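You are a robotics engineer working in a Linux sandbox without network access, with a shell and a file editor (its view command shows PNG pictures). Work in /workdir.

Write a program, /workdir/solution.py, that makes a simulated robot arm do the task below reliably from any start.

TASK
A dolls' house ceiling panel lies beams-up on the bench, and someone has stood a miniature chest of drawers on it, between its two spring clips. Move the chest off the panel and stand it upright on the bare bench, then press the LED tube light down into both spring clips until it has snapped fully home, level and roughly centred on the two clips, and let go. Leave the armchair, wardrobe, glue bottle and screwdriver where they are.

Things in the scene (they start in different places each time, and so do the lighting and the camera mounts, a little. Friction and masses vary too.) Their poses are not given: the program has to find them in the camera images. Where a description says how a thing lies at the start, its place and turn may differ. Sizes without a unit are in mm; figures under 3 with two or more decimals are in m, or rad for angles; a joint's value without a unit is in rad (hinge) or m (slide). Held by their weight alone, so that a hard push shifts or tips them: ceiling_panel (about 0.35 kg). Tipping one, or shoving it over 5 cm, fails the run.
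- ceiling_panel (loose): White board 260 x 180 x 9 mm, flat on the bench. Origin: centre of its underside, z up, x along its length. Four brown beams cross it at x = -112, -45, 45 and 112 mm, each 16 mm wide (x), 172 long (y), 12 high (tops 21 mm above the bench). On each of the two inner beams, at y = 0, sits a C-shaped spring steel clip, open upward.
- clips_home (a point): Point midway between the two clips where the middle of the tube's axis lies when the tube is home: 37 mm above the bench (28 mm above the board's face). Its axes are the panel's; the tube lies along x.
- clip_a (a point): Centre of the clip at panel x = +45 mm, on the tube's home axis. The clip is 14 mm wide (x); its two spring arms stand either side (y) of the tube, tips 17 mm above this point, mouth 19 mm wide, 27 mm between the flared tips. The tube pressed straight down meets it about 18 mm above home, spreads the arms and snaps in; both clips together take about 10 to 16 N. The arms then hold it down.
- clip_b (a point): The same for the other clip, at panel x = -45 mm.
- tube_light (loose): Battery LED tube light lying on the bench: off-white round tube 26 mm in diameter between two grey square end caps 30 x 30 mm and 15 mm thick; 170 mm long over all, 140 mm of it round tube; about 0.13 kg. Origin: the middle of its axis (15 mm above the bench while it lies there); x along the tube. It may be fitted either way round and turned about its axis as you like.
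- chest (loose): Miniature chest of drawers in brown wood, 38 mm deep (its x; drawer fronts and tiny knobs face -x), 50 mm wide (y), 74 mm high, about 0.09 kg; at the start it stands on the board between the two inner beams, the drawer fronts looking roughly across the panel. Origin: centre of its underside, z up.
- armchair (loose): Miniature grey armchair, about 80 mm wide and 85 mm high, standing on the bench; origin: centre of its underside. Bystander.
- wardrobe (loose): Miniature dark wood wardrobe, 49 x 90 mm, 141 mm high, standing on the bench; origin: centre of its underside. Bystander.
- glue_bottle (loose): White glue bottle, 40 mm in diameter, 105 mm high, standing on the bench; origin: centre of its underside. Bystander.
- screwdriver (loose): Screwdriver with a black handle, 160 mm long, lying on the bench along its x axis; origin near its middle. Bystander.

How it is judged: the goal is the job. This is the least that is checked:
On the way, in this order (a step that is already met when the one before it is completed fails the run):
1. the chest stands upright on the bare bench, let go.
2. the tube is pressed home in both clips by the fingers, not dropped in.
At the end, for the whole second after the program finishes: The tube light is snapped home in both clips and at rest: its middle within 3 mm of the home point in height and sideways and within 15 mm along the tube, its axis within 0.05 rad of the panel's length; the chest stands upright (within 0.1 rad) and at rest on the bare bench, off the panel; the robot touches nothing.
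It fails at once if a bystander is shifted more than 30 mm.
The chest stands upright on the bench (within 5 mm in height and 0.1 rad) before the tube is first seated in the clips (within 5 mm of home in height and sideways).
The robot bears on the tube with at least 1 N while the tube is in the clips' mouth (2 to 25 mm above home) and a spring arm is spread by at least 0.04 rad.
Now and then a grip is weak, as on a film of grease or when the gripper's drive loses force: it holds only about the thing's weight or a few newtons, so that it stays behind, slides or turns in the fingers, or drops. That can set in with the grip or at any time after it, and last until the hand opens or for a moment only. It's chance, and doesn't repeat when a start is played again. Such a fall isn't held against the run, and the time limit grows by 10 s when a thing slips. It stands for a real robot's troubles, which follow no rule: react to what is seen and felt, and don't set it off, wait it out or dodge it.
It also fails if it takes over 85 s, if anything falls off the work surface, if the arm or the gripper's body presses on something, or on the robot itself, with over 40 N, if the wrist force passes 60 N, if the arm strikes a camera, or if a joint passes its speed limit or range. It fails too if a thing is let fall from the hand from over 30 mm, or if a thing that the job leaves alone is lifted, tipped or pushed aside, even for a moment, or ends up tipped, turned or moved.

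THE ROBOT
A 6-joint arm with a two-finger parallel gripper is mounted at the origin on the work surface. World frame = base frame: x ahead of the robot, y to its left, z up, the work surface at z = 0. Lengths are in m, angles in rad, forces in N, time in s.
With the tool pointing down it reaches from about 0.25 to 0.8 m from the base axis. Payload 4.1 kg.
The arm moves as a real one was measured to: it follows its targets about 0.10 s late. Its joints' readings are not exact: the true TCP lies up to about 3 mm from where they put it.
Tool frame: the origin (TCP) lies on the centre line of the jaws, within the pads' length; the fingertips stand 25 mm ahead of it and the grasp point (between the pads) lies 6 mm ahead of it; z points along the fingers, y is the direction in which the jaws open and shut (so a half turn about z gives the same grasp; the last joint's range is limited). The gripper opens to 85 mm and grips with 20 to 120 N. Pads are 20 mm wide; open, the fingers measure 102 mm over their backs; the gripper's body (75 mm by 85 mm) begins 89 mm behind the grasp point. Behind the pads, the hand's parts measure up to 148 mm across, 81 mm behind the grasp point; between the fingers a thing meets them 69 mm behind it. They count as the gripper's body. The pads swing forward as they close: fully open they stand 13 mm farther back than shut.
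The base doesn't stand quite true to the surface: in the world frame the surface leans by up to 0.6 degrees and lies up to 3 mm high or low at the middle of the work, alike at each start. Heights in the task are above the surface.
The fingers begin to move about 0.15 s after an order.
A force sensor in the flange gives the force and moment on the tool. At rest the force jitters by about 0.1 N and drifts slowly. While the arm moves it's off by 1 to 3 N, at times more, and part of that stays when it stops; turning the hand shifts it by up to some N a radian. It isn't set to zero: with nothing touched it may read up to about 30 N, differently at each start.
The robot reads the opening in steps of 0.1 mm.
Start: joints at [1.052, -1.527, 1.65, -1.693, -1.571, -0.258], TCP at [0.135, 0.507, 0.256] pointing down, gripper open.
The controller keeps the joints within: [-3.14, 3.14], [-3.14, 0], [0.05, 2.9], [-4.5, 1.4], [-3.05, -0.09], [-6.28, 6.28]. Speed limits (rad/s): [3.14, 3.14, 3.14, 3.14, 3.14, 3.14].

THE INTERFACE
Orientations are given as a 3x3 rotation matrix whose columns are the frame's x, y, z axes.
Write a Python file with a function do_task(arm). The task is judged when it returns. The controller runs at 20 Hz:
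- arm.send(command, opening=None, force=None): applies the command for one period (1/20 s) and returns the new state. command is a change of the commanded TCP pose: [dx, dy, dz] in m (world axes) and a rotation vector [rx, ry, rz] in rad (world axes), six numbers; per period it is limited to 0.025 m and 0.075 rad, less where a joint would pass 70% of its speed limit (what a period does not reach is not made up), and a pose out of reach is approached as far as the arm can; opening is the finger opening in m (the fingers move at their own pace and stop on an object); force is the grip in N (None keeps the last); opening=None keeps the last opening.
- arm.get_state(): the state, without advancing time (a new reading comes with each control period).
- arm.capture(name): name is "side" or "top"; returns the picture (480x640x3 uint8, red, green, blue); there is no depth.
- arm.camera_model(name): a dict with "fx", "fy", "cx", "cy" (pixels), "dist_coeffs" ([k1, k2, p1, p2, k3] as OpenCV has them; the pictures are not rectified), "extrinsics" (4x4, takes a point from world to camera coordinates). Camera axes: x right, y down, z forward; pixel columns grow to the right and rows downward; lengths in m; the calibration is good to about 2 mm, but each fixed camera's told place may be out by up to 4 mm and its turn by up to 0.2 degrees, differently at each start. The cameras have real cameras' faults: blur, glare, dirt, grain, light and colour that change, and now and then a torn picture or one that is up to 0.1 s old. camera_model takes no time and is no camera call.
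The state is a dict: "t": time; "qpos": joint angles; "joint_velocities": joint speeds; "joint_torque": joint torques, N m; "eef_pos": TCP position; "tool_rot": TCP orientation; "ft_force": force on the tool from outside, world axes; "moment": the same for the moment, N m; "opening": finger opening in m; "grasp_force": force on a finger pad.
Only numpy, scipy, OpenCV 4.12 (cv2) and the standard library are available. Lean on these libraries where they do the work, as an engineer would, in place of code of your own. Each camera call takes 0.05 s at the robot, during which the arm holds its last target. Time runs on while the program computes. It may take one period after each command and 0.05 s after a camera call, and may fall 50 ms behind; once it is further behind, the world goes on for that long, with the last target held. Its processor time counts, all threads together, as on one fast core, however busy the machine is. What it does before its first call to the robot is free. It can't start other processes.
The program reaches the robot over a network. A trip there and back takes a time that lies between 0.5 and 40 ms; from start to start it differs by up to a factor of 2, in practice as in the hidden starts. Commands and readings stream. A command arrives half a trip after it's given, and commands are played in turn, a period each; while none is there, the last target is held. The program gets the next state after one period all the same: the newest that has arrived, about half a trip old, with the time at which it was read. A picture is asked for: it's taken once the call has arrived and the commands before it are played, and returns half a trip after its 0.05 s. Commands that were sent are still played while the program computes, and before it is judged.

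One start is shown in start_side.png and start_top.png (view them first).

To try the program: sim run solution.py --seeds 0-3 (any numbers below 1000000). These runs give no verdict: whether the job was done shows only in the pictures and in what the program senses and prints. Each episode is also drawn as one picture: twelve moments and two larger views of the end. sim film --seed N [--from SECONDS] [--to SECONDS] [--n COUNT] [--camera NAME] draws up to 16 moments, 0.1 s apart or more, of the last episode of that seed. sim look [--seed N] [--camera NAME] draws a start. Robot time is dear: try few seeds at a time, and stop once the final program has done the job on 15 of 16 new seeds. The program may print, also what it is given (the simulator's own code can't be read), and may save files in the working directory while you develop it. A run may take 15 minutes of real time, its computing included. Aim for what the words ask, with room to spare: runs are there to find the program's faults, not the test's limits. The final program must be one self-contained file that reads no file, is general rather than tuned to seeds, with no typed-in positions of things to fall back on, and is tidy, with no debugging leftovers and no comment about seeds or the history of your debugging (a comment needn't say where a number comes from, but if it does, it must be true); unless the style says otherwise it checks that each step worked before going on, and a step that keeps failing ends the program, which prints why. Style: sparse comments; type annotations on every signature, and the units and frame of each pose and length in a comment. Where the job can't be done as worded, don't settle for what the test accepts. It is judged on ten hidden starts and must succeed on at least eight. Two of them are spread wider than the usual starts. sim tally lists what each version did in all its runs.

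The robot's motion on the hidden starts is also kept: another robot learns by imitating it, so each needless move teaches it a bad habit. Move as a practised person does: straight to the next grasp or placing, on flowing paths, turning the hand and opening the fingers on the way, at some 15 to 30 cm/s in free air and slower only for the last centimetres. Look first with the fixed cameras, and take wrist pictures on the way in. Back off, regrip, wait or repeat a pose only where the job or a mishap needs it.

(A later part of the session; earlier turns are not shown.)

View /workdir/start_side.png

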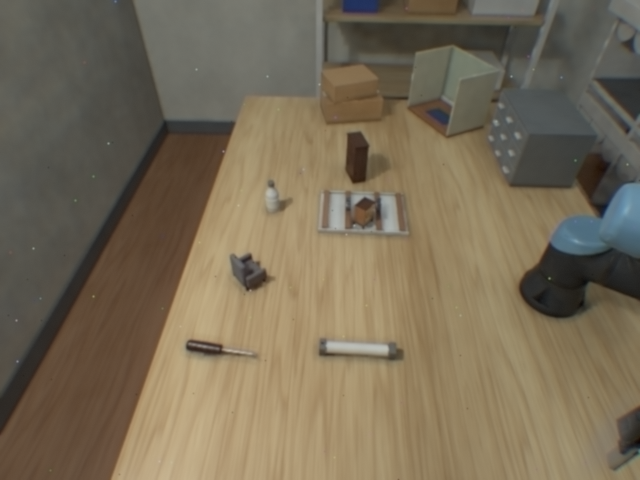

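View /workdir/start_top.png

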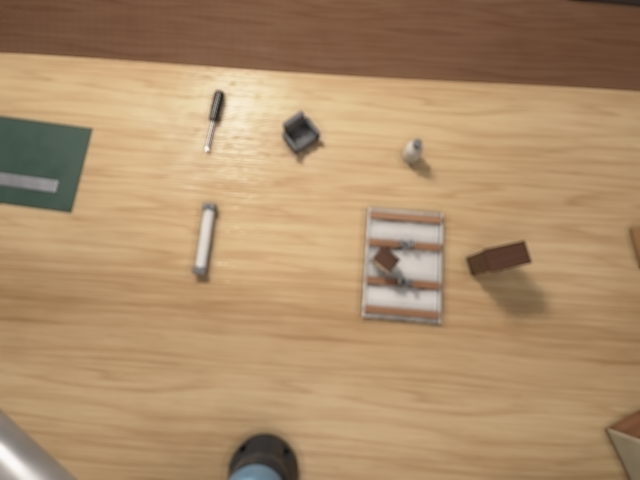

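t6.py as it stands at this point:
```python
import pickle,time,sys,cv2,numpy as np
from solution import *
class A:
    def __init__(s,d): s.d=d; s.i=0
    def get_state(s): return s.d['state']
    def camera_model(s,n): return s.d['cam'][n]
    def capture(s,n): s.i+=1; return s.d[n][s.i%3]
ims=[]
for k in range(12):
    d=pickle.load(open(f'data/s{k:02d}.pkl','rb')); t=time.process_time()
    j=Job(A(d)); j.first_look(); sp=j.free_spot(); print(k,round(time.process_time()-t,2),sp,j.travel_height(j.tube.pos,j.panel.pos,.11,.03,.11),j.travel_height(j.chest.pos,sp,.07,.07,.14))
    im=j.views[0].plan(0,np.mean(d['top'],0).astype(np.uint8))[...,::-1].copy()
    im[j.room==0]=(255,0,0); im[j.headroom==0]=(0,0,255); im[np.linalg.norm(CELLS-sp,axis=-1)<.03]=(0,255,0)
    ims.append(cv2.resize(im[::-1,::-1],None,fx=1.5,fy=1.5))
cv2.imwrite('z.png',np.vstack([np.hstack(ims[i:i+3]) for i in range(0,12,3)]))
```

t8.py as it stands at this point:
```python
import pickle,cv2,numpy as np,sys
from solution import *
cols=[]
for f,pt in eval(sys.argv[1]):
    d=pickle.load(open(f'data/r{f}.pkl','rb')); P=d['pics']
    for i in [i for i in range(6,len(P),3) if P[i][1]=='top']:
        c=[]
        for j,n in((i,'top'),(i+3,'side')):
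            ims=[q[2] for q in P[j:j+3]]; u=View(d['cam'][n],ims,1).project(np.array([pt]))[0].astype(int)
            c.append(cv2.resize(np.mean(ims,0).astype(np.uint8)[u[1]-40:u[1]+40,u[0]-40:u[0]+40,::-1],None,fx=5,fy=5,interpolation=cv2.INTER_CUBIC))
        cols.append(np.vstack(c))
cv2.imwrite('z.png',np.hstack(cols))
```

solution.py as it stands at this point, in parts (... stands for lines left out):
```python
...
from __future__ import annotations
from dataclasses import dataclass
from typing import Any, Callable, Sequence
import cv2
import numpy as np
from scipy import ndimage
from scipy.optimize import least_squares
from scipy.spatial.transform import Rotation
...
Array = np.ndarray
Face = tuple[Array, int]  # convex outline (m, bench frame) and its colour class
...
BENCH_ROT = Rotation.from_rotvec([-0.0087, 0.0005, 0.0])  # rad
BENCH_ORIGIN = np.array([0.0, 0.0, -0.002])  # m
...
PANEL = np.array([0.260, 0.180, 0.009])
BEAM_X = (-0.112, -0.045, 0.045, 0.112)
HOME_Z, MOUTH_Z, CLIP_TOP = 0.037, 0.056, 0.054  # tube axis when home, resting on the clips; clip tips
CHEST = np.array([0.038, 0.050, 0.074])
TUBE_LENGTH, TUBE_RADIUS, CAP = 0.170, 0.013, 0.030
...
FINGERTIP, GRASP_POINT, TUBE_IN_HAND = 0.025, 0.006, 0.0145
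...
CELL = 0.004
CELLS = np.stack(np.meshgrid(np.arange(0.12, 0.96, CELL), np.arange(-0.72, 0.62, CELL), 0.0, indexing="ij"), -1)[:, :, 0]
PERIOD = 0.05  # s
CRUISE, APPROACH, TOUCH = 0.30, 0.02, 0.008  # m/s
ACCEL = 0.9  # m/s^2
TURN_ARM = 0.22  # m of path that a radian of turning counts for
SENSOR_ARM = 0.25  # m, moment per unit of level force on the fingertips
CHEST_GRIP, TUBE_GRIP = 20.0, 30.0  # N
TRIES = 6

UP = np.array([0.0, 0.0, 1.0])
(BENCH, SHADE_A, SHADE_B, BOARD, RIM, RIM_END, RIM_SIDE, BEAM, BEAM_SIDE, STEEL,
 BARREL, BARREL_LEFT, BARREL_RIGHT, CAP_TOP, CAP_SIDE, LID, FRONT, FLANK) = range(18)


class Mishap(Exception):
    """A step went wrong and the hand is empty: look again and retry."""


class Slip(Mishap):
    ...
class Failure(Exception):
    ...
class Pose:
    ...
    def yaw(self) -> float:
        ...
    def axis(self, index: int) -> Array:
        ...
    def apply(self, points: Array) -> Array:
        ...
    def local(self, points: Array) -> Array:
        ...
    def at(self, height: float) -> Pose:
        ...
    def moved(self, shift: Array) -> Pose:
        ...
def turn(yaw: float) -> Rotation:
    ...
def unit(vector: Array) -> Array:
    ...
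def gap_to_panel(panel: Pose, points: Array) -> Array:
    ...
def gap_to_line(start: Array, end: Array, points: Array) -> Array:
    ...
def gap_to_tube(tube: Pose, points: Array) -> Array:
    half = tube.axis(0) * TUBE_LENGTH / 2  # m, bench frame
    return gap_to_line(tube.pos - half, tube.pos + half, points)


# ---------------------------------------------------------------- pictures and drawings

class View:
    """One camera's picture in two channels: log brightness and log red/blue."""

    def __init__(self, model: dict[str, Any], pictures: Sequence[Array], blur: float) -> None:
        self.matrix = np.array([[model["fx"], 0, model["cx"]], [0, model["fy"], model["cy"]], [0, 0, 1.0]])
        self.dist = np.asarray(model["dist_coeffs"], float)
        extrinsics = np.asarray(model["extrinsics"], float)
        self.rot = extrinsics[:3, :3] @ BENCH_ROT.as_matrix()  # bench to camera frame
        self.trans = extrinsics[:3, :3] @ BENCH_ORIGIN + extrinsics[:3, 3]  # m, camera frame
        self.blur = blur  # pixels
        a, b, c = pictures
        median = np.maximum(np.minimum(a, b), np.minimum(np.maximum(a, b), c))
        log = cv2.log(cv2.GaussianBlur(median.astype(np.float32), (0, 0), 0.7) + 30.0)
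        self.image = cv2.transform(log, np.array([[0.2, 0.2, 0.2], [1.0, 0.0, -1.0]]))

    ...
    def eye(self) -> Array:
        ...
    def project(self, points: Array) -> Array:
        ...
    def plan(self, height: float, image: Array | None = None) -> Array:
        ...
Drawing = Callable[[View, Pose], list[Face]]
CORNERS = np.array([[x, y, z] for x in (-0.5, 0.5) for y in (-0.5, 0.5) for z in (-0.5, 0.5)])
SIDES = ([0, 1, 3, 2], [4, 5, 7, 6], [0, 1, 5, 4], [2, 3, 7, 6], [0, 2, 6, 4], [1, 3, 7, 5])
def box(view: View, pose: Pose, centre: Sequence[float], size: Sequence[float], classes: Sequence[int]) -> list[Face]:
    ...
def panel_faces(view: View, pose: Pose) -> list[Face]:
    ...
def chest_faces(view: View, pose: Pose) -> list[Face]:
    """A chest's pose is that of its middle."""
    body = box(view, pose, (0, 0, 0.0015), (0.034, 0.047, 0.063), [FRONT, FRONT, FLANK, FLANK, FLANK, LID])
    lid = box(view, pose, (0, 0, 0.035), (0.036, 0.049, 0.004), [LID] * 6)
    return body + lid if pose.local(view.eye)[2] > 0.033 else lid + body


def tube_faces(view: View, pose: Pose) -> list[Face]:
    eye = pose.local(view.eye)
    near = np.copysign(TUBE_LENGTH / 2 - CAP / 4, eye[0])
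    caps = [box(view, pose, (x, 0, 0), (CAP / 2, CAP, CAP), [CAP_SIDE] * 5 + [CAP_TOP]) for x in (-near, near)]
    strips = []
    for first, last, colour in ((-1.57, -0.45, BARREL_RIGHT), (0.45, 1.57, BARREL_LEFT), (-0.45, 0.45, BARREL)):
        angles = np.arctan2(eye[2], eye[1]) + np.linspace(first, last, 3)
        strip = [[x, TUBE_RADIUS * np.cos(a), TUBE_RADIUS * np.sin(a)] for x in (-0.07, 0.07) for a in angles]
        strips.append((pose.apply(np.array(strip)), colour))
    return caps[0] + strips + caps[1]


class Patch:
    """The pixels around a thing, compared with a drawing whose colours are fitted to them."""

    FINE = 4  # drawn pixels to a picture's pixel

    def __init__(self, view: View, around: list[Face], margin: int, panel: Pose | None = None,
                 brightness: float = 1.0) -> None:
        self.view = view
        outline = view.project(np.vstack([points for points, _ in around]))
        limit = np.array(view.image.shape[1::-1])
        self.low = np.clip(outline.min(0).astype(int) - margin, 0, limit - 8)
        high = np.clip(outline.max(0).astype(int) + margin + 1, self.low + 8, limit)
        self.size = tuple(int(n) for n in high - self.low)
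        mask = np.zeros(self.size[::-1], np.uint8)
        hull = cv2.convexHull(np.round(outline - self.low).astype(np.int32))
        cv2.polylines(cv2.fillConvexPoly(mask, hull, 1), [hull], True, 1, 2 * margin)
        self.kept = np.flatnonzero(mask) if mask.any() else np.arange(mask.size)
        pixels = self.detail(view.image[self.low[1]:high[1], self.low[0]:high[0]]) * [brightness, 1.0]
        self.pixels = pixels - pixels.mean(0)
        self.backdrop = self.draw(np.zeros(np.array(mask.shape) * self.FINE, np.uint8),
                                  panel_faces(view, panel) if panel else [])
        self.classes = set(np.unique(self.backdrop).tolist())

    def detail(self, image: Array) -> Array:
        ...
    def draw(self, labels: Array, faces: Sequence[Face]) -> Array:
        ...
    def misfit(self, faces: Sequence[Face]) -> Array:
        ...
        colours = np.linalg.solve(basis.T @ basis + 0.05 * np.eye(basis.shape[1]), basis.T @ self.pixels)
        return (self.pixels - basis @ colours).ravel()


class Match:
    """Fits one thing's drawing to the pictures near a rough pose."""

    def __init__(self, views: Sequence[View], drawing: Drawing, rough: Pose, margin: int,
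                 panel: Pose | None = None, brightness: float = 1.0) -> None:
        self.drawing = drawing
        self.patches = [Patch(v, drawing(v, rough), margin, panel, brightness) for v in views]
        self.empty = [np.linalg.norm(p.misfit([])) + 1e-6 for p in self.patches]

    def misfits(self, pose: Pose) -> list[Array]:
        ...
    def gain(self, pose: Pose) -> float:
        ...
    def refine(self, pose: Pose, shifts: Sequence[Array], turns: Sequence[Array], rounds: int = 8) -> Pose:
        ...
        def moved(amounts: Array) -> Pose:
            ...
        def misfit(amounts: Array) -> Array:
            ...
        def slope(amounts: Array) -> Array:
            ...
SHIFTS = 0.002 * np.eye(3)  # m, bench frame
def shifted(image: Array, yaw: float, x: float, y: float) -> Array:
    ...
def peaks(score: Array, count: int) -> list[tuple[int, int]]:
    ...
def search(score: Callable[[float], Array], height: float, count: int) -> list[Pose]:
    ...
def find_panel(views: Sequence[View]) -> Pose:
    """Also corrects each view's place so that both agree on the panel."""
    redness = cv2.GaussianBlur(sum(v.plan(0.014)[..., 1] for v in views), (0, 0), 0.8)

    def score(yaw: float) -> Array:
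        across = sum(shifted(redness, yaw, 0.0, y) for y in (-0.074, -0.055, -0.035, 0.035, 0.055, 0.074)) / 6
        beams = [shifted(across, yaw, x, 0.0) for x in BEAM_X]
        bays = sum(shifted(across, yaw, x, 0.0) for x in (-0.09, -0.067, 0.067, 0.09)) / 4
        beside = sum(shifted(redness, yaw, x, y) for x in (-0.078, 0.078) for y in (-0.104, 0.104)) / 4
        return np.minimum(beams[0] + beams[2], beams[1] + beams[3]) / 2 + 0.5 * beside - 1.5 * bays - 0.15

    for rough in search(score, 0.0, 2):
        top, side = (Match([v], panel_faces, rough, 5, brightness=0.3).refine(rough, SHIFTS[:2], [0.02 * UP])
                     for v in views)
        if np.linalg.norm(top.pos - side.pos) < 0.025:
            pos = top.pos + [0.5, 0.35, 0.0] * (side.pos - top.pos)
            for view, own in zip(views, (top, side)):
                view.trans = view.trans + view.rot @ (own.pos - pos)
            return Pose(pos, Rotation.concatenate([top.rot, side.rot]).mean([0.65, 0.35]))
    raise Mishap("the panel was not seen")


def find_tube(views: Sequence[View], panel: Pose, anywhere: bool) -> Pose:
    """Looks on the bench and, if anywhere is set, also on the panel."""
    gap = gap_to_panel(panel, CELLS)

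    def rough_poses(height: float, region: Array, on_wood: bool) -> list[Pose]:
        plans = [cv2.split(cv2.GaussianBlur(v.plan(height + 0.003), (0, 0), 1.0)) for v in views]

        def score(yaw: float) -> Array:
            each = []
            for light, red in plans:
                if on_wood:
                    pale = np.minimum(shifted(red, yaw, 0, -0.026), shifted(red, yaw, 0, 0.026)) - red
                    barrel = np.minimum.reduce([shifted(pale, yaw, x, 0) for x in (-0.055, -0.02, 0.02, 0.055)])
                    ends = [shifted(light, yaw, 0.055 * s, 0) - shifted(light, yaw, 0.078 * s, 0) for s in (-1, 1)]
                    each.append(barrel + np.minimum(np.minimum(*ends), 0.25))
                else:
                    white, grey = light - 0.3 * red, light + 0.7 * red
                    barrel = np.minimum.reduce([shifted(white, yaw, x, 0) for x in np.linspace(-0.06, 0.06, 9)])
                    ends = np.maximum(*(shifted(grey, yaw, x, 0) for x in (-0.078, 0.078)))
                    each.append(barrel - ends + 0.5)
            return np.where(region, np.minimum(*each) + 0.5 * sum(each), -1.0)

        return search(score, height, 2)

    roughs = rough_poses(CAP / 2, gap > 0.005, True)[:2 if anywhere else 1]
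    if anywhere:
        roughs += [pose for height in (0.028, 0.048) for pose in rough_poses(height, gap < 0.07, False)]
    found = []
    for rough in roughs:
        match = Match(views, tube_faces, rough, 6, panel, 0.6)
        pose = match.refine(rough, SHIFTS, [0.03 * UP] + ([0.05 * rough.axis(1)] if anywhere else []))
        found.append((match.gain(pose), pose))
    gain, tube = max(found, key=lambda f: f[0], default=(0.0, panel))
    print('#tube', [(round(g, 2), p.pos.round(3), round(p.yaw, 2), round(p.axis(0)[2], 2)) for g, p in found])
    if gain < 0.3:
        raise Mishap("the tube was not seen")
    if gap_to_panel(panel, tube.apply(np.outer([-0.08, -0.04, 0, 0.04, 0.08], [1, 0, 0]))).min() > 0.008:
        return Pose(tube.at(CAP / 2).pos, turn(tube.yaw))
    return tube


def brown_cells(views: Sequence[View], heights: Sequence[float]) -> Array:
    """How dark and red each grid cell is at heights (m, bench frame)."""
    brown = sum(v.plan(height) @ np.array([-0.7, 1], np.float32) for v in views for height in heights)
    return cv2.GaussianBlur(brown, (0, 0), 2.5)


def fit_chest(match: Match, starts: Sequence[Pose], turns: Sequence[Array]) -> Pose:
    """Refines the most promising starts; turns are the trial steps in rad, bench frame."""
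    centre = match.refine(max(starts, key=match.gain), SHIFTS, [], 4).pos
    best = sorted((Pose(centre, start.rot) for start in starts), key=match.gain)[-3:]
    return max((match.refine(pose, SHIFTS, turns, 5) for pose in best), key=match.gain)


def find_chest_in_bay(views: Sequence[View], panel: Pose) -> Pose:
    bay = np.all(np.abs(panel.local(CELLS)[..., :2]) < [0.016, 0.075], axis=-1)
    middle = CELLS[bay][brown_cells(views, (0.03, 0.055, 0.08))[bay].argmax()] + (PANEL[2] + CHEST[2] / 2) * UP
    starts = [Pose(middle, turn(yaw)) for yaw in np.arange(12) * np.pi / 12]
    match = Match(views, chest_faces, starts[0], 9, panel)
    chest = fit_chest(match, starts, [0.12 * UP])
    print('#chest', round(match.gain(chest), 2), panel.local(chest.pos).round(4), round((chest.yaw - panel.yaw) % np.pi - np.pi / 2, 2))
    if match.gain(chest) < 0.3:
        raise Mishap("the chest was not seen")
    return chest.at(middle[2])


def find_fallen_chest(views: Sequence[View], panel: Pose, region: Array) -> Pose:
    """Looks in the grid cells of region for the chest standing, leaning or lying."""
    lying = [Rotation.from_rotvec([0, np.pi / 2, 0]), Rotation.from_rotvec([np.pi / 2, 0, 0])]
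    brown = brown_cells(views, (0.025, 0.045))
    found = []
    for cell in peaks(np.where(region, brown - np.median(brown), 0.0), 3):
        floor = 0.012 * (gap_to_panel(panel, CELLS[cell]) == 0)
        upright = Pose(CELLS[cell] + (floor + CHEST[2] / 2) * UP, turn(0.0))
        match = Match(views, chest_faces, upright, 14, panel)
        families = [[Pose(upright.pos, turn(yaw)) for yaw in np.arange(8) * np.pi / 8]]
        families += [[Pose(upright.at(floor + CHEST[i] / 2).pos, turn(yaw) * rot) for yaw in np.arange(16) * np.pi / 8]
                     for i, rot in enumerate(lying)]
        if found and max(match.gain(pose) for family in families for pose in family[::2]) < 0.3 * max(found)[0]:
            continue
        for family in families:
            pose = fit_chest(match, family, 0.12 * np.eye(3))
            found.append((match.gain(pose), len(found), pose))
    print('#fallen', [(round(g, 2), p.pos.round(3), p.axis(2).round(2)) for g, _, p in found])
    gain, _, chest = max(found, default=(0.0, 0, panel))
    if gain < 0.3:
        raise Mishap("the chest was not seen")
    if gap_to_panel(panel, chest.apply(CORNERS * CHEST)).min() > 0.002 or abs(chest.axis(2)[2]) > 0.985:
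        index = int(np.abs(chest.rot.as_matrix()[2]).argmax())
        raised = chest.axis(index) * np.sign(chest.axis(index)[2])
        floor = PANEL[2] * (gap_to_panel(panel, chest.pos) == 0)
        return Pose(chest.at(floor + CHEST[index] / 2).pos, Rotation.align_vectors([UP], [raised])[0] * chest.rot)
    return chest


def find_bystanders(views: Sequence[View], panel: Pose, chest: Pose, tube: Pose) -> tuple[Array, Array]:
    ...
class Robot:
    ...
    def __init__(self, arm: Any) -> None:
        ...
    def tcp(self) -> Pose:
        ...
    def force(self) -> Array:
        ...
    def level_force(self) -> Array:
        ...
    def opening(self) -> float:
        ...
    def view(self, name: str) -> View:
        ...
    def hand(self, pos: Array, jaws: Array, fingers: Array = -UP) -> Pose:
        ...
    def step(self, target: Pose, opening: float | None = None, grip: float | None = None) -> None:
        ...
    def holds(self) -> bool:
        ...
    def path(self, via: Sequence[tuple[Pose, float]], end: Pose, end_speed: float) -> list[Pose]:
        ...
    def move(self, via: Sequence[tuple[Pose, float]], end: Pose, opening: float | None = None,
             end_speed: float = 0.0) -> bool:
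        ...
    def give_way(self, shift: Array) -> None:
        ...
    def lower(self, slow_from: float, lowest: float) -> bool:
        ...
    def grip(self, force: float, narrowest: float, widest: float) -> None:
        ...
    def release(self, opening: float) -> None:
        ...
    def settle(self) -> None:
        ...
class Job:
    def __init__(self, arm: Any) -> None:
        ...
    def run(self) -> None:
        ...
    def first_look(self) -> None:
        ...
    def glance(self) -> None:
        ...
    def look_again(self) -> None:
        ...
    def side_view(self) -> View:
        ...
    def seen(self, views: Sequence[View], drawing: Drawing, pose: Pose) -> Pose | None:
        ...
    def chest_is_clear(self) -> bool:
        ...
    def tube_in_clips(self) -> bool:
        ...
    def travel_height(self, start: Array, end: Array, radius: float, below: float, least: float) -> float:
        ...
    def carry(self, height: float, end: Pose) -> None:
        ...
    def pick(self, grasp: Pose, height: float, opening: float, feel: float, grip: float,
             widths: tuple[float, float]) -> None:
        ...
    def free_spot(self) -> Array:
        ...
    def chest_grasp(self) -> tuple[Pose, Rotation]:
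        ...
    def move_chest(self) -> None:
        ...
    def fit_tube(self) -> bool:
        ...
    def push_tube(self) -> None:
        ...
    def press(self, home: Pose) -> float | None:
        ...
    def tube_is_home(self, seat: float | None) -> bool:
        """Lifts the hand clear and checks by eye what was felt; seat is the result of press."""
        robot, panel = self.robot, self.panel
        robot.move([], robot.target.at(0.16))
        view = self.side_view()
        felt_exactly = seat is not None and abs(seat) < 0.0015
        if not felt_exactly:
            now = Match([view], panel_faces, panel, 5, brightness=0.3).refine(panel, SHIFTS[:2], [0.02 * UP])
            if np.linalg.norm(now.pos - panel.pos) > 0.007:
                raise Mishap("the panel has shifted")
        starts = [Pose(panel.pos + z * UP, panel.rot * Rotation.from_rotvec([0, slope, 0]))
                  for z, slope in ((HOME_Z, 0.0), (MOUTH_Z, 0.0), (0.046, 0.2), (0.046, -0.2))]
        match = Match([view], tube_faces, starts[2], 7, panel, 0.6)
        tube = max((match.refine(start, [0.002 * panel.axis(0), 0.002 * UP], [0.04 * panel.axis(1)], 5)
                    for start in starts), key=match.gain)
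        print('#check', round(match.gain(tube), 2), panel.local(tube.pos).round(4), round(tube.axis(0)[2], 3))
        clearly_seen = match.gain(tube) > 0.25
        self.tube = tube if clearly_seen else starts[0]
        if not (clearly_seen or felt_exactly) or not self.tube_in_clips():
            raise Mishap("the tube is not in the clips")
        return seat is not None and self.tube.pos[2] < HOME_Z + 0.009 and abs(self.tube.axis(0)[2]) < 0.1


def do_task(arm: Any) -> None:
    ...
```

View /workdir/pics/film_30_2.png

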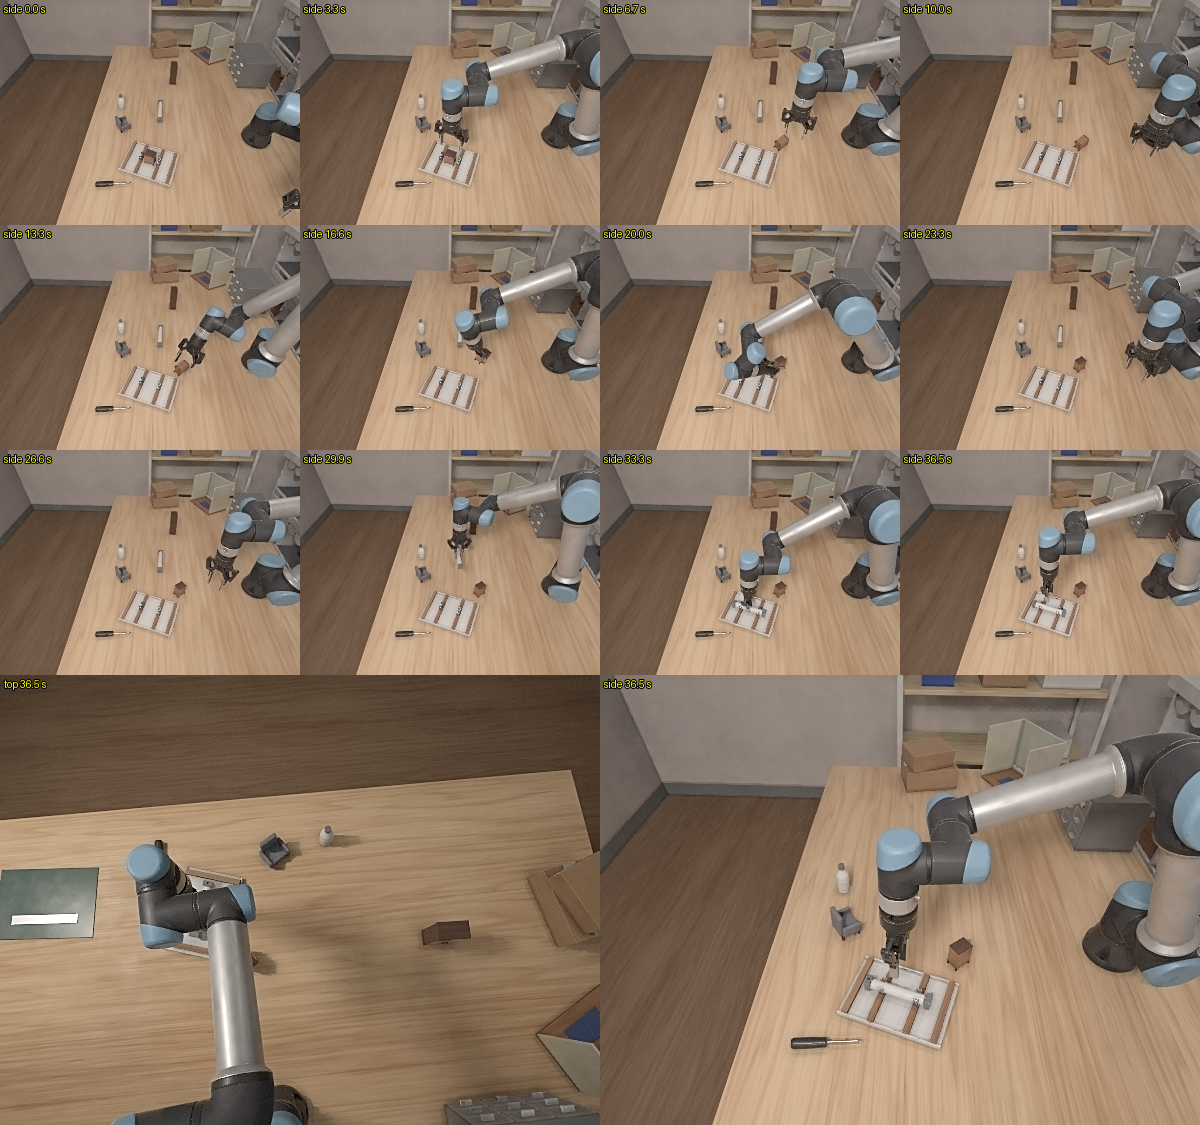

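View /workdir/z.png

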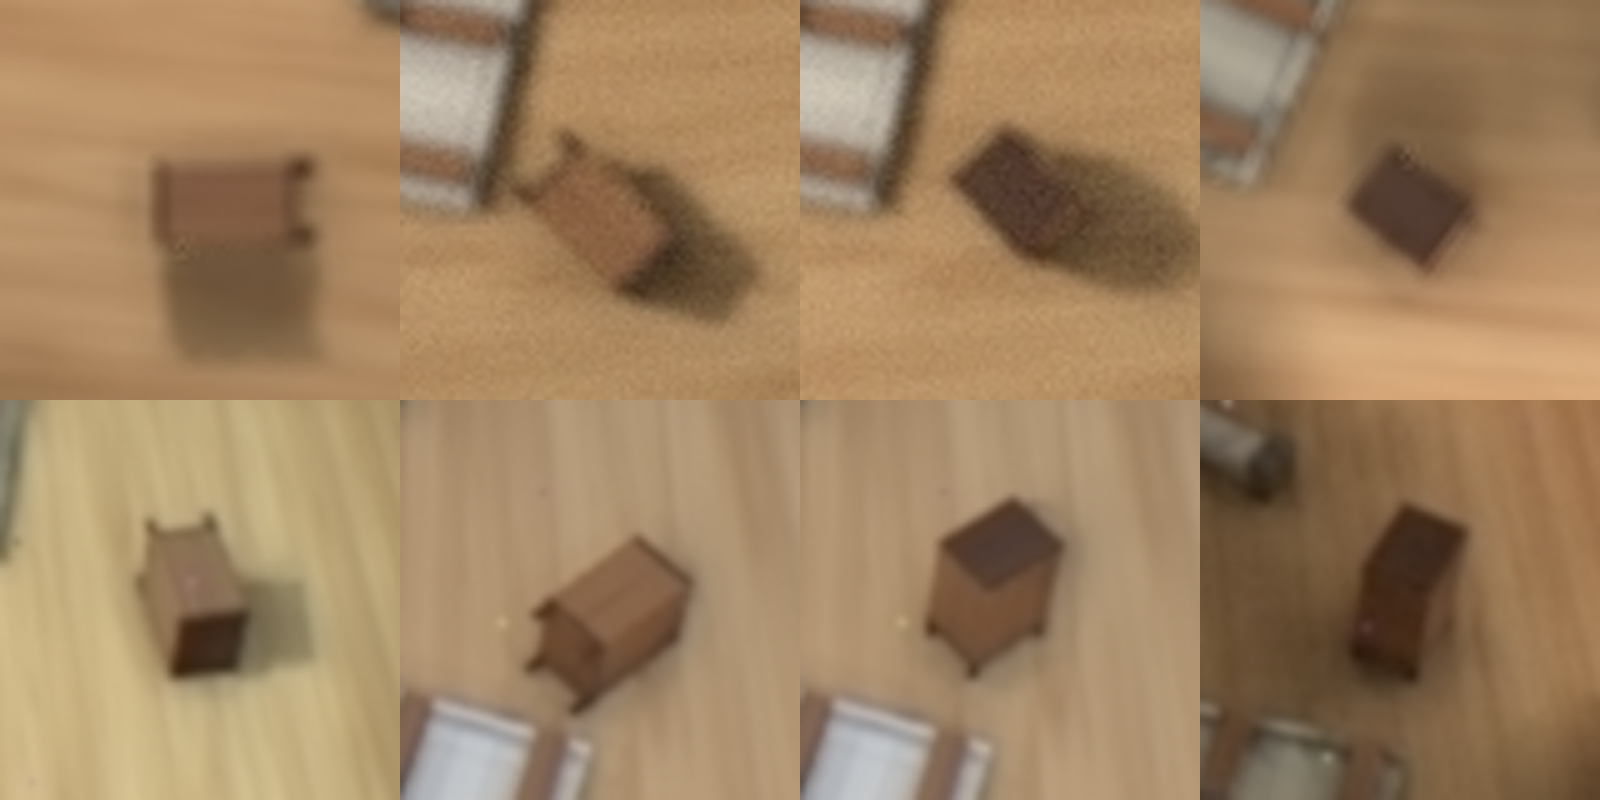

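```bash
cd /workdir; python3 - <<'E'
s=open('solution.py').read()
def rep(a,b,n=1):
    global s
    assert s.count(a)==n,(a,s.count(a))
    s=s.replace(a,b)
def between(a,b,new):
    global s
    i=s.index(a); j=s.index(b,i); s=s[:i]+new+s[j:]
rep("in two channels: log brightness and log red/blue.","in three channels: the logs of brightness, red/blue and red/green.")
rep("[[0.2, 0.2, 0.2], [1.0, 0.0, -1.0]]","[[0.2, 0.2, 0.2], [1.0, 0.0, -1.0], [1.0, -1.0, 0.0]]")
rep("""panel: Pose | None = None,
                 brightness: float = 1.0) -> None:""","""panel: Pose | None,
                 weights: Sequence[float]) -> None:""")
rep("* [brightness, 1.0]","* weights")
rep("""margin: int,
                 panel: Pose | None = None, brightness: float = 1.0) -> None:""","""margin: int,
                 panel: Pose | None = None) -> None:""")
rep("margin, panel, brightness) for v","margin, panel, WEIGHTS[drawing]) for v")
rep(", brightness=0.3)",")",2)
rep(", panel, 0.6)",", panel)",2)
rep("class Patch:",'''# How much each picture channel counts in a thing's fit.
WEIGHTS = {panel_faces: (0.3, 1.0, 0.0), chest_faces: (0.5, 0.3, 2.5), tube_faces: (0.6, 1.0, 0.0)}


class Patch:''')
rep("for light, red in plans","for light, red, _ in plans")
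rep("np.array([-0.7, 1], np.float32)","np.array([-0.5, 0.3, 2.0], np.float32)")
between("    body = box(view, pose, (0, 0, 0.0015)","def tube_faces",'''    legs = [face for x in (-0.015, 0.015) for y in (-0.021, 0.021)
            for face in box(view, pose, (x, y, -0.032), (0.005, 0.005, 0.010), [LID] * 6)]
    body = box(view, pose, (0, 0, 0.003), (0.035, 0.047, 0.060), [FRONT, FRONT, FLANK, FLANK, UNDERSIDE, LID])
    lid = box(view, pose, (0, 0, 0.035), (0.037, 0.049, 0.004), [LID] * 6)
    eye = pose.local(view.eye)[2]
    return legs + body + lid if eye > 0.033 else lid + body + legs


''')
rep("LID, FRONT, FLANK) = range(18)","LID, FRONT, FLANK, UNDERSIDE) = range(19)")
rep("""            pose = fit_chest(match, family, 0.12 * np.eye(3))
""","""            pose = fit_chest(match, family, 0.12 * np.eye(3)[0 if by_panel else 2:])
""")
rep("""        floor = 0.012 * (gap_to_panel(panel, CELLS[cell]) == 0)
""","""        by_panel = gap_to_panel(panel, CELLS[cell]) < 0.035
        floor = 0.012 * (gap_to_panel(panel, CELLS[cell]) == 0)
""")
open('solution.py','w').write(s)
E
cat > t9.py <<'E'
import pickle,cv2,numpy as np,sys,time
import solution
from solution import *
if len(sys.argv)>2: WEIGHTS[chest_faces]=eval(sys.argv[2])
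cols=[]
for f in sys.argv[1].split(','):
    d=pickle.load(open(f'data/r{f}.pkl','rb')); P=d['pics']
    mk=lambda i:[View(d['cam'][n],[q[2] for q in P[j:j+3]],b) for j,n,b in((i,'top',1.5),(i+3,'side',1.1))]
    V=mk(0); p=find_panel(V); c0=find_chest_in_bay(V,p); tu=find_tube(V,p,False); room,_=find_bystanders(V,p,c0,tu)
    for i in [i for i in range(6,len(P),3) if P[i][1]=='top']:
        V=mk(i); p=find_panel(V); t=time.process_time()
        ch=find_fallen_chest(V,p,(gap_to_line(c0.pos,c0.pos,CELLS)<.35)&(room>.02)); print(f,i,round(time.process_time()-t,2)); c=[]
        for j,v in((i,V[0]),(i+3,V[1])):
            u=v.project(ch.pos[None])[0].astype(int); o=cv2.resize(np.mean([q[2] for q in P[j:j+3]],0).astype(np.uint8)[u[1]-32:u[1]+32,u[0]-32:u[0]+32,::-1],None,fx=5,fy=5,interpolation=cv2.INTER_CUBIC)
            for ff,_ in chest_faces(v,ch): cv2.polylines(o,[cv2.convexHull(((v.project(ff)-u+32.5)*5-.5).round().astype(np.int32))],True,(0,255,0),1)
            c.append(o)
        cols.append(np.vstack(c))
while len(cols)>6 and len(cols)%6: cols.append(cols[0]*0)
cv2.imwrite('z.png',np.vstack([np.hstack(cols[i:i+6]) for i in range(0,len(cols),6)]))
E
export OMP_NUM_THREADS=1; python3 t6.py | grep chest; python3 t9.py d737,e263,f476 | grep -v tube
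```

View /workdir/z.png

```text
#chest 1.21 [ 0.0047 -0.0296  0.0374] -0.94
#chest 1.44 [ 0.004  -0.0028  0.0485] -0.16
#chest 1.44 [ 0.0007 -0.001   0.0387] -0.04
#chest 1.41 [0.0041 0.01   0.0489] -1.48
#chest 1.32 [ 0.0051 -0.0198  0.0396] 1.44
#chest 1.18 [ 0.0003 -0.0195  0.0463] -0.14
#chest 0.98 [0.0051 0.0104 0.0368] -0.42
#chest 1.49 [0.0031 0.0055 0.0456] -0.16
#chest 1.19 [-0.0047  0.0466  0.0427] -1.48
#chest 1.47 [0.0067 0.017  0.0453] 0.03
#chest 1.11 [-0.0024 -0.0353  0.039 ] -1.32
#chest 1.13 [-0.0014 -0.0273  0.0412] 0.1
#chest 1.49 [0.0036 0.0055 0.0456] -0.17
#fallen [(0.68, array([ 0.337, -0.091,  0.023]), array([0., 0., 1.])), (0.2, array([ 0.34 , -0.077,  0.004]), array([ 0.25, -0.97,  0.  ])), (0.58, array([ 0.336, -0.091, -0.006]), array([ 0.07, -1.  ,  0.  ]))]
d737 9 1.61
#chest 1.44 [ 0.0004 -0.001   0.0386] -0.03
#fallen [(0.51, array([0.429, 0.075, 0.019]), array([0., 0., 1.])), (0.52, array([0.433, 0.074, 0.014]), array([-0.73, -0.68,  0.  ])), (1.12, array([0.428, 0.074, 0.02 ]), array([-0.75, -0.66, -0.  ]))]
e263 9 2.57
#fallen [(1.26, array([0.434, 0.059, 0.028]), array([0., 0., 1.])), (0.41, array([0.437, 0.059, 0.02 ]), array([-0.5 , -0.87,  0.  ])), (0.65, array([0.436, 0.06 , 0.031]), array([-0.72, -0.7 ,  0.  ]))]
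e263 15 2.37
#chest 1.3 [ 0.0053 -0.0199  0.0397] 1.44
#fallen [(1.04, array([ 0.406, -0.024,  0.03 ]), array([0., 0., 1.])), (0.52, array([ 0.407, -0.021,  0.022]), array([-0.47, -0.88,  0.  ])), (0.88, array([ 0.408, -0.023,  0.031]), array([-0.46, -0.89,  0.  ]))]
f476 9 2.29
```

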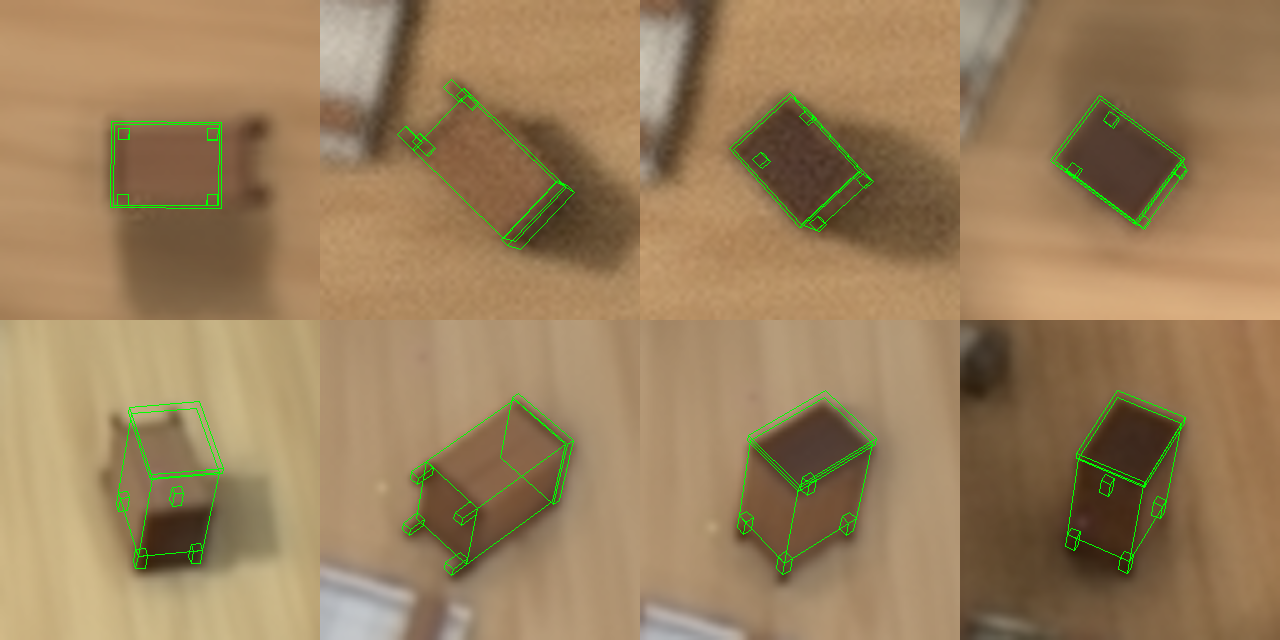

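```bash
cd /workdir; python3 - <<'E'
s=open('solution.py').read()
def rep(a,b,n=1):
    global s
    assert s.count(a)==n,(a,s.count(a))
    s=s.replace(a,b)
def between(a,b,new):
    global s
    i=s.index(a); j=s.index(b,i); s=s[:i]+new+s[j:]
between("def fit_chest","def find_chest_in_bay","")
rep("    chest = fit_chest(match, starts, [0.12 * UP])\n","""    centre = match.refine(max(starts, key=match.gain), SHIFTS, [], 4).pos
    starts = sorted((Pose(centre, start.rot) for start in starts), key=match.gain)[-3:]
    chest = max((match.refine(start, SHIFTS, [0.12 * UP], 5) for start in starts), key=match.gain)
""")
between("    lying = [Rotation","    if gain < 0.3:\n        raise Mishap(\"the chest was not seen\")\n    if gap",'''    brown = brown_cells(views, (0.02, 0.035))
    stances = ((CHEST[2] / 2, Rotation.identity(), 6), (CHEST[0] / 2, Rotation.from_rotvec([0, np.pi / 2, 0]), 12),
               (CHEST[1] / 2, Rotation.from_rotvec([np.pi / 2, 0, 0]), 12))
    places = []
    for cell in peaks(np.where(region, brown - np.median(brown), 0.0), 6):
        floor = CELLS[cell] + 0.012 * (gap_to_panel(panel, CELLS[cell]) == 0) * UP
        match = Match(views, chest_faces, Pose(floor + 0.03 * UP, turn(0.0)), 12, panel)
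        starts = [[Pose(floor + height * UP, turn(k * np.pi / 6) * rot) for k in range(count)]
                  for height, rot, count in stances]
        places.append((max(match.gain(pose) for family in starts for pose in family[:6:2]), match, starts))
    found = []
    for _, match, starts in sorted(places, key=lambda place: -place[0])[:1]:
        by_panel = gap_to_panel(panel, starts[0][0].pos) < 0.035
        for family in starts:
            for start in sorted(family, key=match.gain)[-len(family) // 3:]:
                pose = match.refine(start, SHIFTS[:2], [0.15 * UP], 4)
                found.append((match.gain(pose), pose))
        tilts = 0.12 * np.eye(3)[0 if by_panel else 2:]
        found = sorted(found, key=lambda f: -f[0])[:3]
        found = [(match.gain(pose), pose) for pose in (match.refine(p, SHIFTS, tilts, 6) for _, p in found)]
    print('#fallen', [round(p[0], 2) for p in places], [(round(g, 2), p.pos.round(3), p.axis(2).round(2)) for g, p in found])
    gain, chest = max(found, key=lambda f: f[0], default=(0.0, panel))
''')
rep("(x, y, -0.032), (0.005, 0.005, 0.010)","(x, y, -0.031), (0.005, 0.005, 0.010)")
rep("(0, 0, 0.003), (0.035, 0.047, 0.060)","(0, 0, 0.002), (0.035, 0.047, 0.056)")
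rep("(0, 0, 0.035), (0.037, 0.049, 0.004)","(0, 0, 0.032), (0.037, 0.049, 0.004)")
rep("eye > 0.033","eye > 0.03")
open('solution.py','w').write(s)
E
export OMP_NUM_THREADS=1; python3 t6.py | grep chest; python3 t9.py d737,e263,f476 | grep -v tube
```

```text
#chest 1.27 [ 0.0044 -0.0293  0.0379] -0.94
#chest 1.46 [ 0.0039 -0.003   0.0488] -0.17
#chest 1.45 [ 0.0004 -0.0009  0.04  ] -0.04
#chest 1.42 [0.0041 0.0099 0.0495] -1.48
#chest 1.31 [ 0.005  -0.0197  0.0408] 1.45
#chest 1.22 [ 0.0006 -0.02    0.0463] -0.15
#chest 0.97 [0.0053 0.0107 0.0385] -0.42
#chest 1.54 [0.0039 0.0052 0.0447] -0.18
#chest 1.18 [-0.0047  0.0467  0.0444] -1.48
#chest 1.46 [0.0068 0.0167 0.0452] 0.05
#chest 1.13 [-0.0027 -0.0349  0.0403] -1.33
#chest 1.14 [-0.0016 -0.0272  0.0428] 0.11
#chest 1.54 [0.0037 0.0052 0.0453] -0.18
#fallen [0.32, 0.17, 0.04, 0.09, 0.11, 0.12] [(0.77, array([ 0.337, -0.09 ,  0.022]), array([0., 0., 1.])), (0.5, array([ 0.343, -0.083,  0.023]), array([0., 0., 1.])), (0.31, array([ 0.338, -0.086,  0.023]), array([ 0.9 , -0.44,  0.  ]))]
d737 9 1.21
#chest 1.45 [ 0.0004 -0.0009  0.0398] -0.05
#fallen [0.16, 0.05, 0.05, 0.06, 0.1, 0.05] [(1.24, array([0.427, 0.074, 0.021]), array([-0.75, -0.66,  0.  ])), (0.54, array([0.432, 0.073, 0.015]), array([-0.73, -0.68,  0.  ])), (0.65, array([0.426, 0.074, 0.02 ]), array([0.78, 0.63, 0.  ]))]
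e263 9 2.39
#fallen [0.91, 0.05, 0.08, 0.1, 0.06, 0.06] [(1.26, array([0.434, 0.059, 0.03 ]), array([0., 0., 1.])), (0.69, array([0.435, 0.06 , 0.03 ]), array([-0.73, -0.68,  0.  ])), (0.71, array([0.435, 0.06 , 0.033]), array([-0.73, -0.69,  0.  ]))]
e263 15 1.83
#chest 1.32 [ 0.005  -0.0198  0.0408] 1.45
#fallen [0.34, 0.04, 0.05, 0.05, 0.04, 0.04] [(1.04, array([ 0.406, -0.024,  0.032]), array([0., 0., 1.])), (0.97, array([ 0.408, -0.024,  0.033]), array([-0.45, -0.89,  0.  ])), (1.04, array([ 0.406, -0.023,  0.032]), array([ 0., -0.,  1.]))]
f476 9 1.89
```

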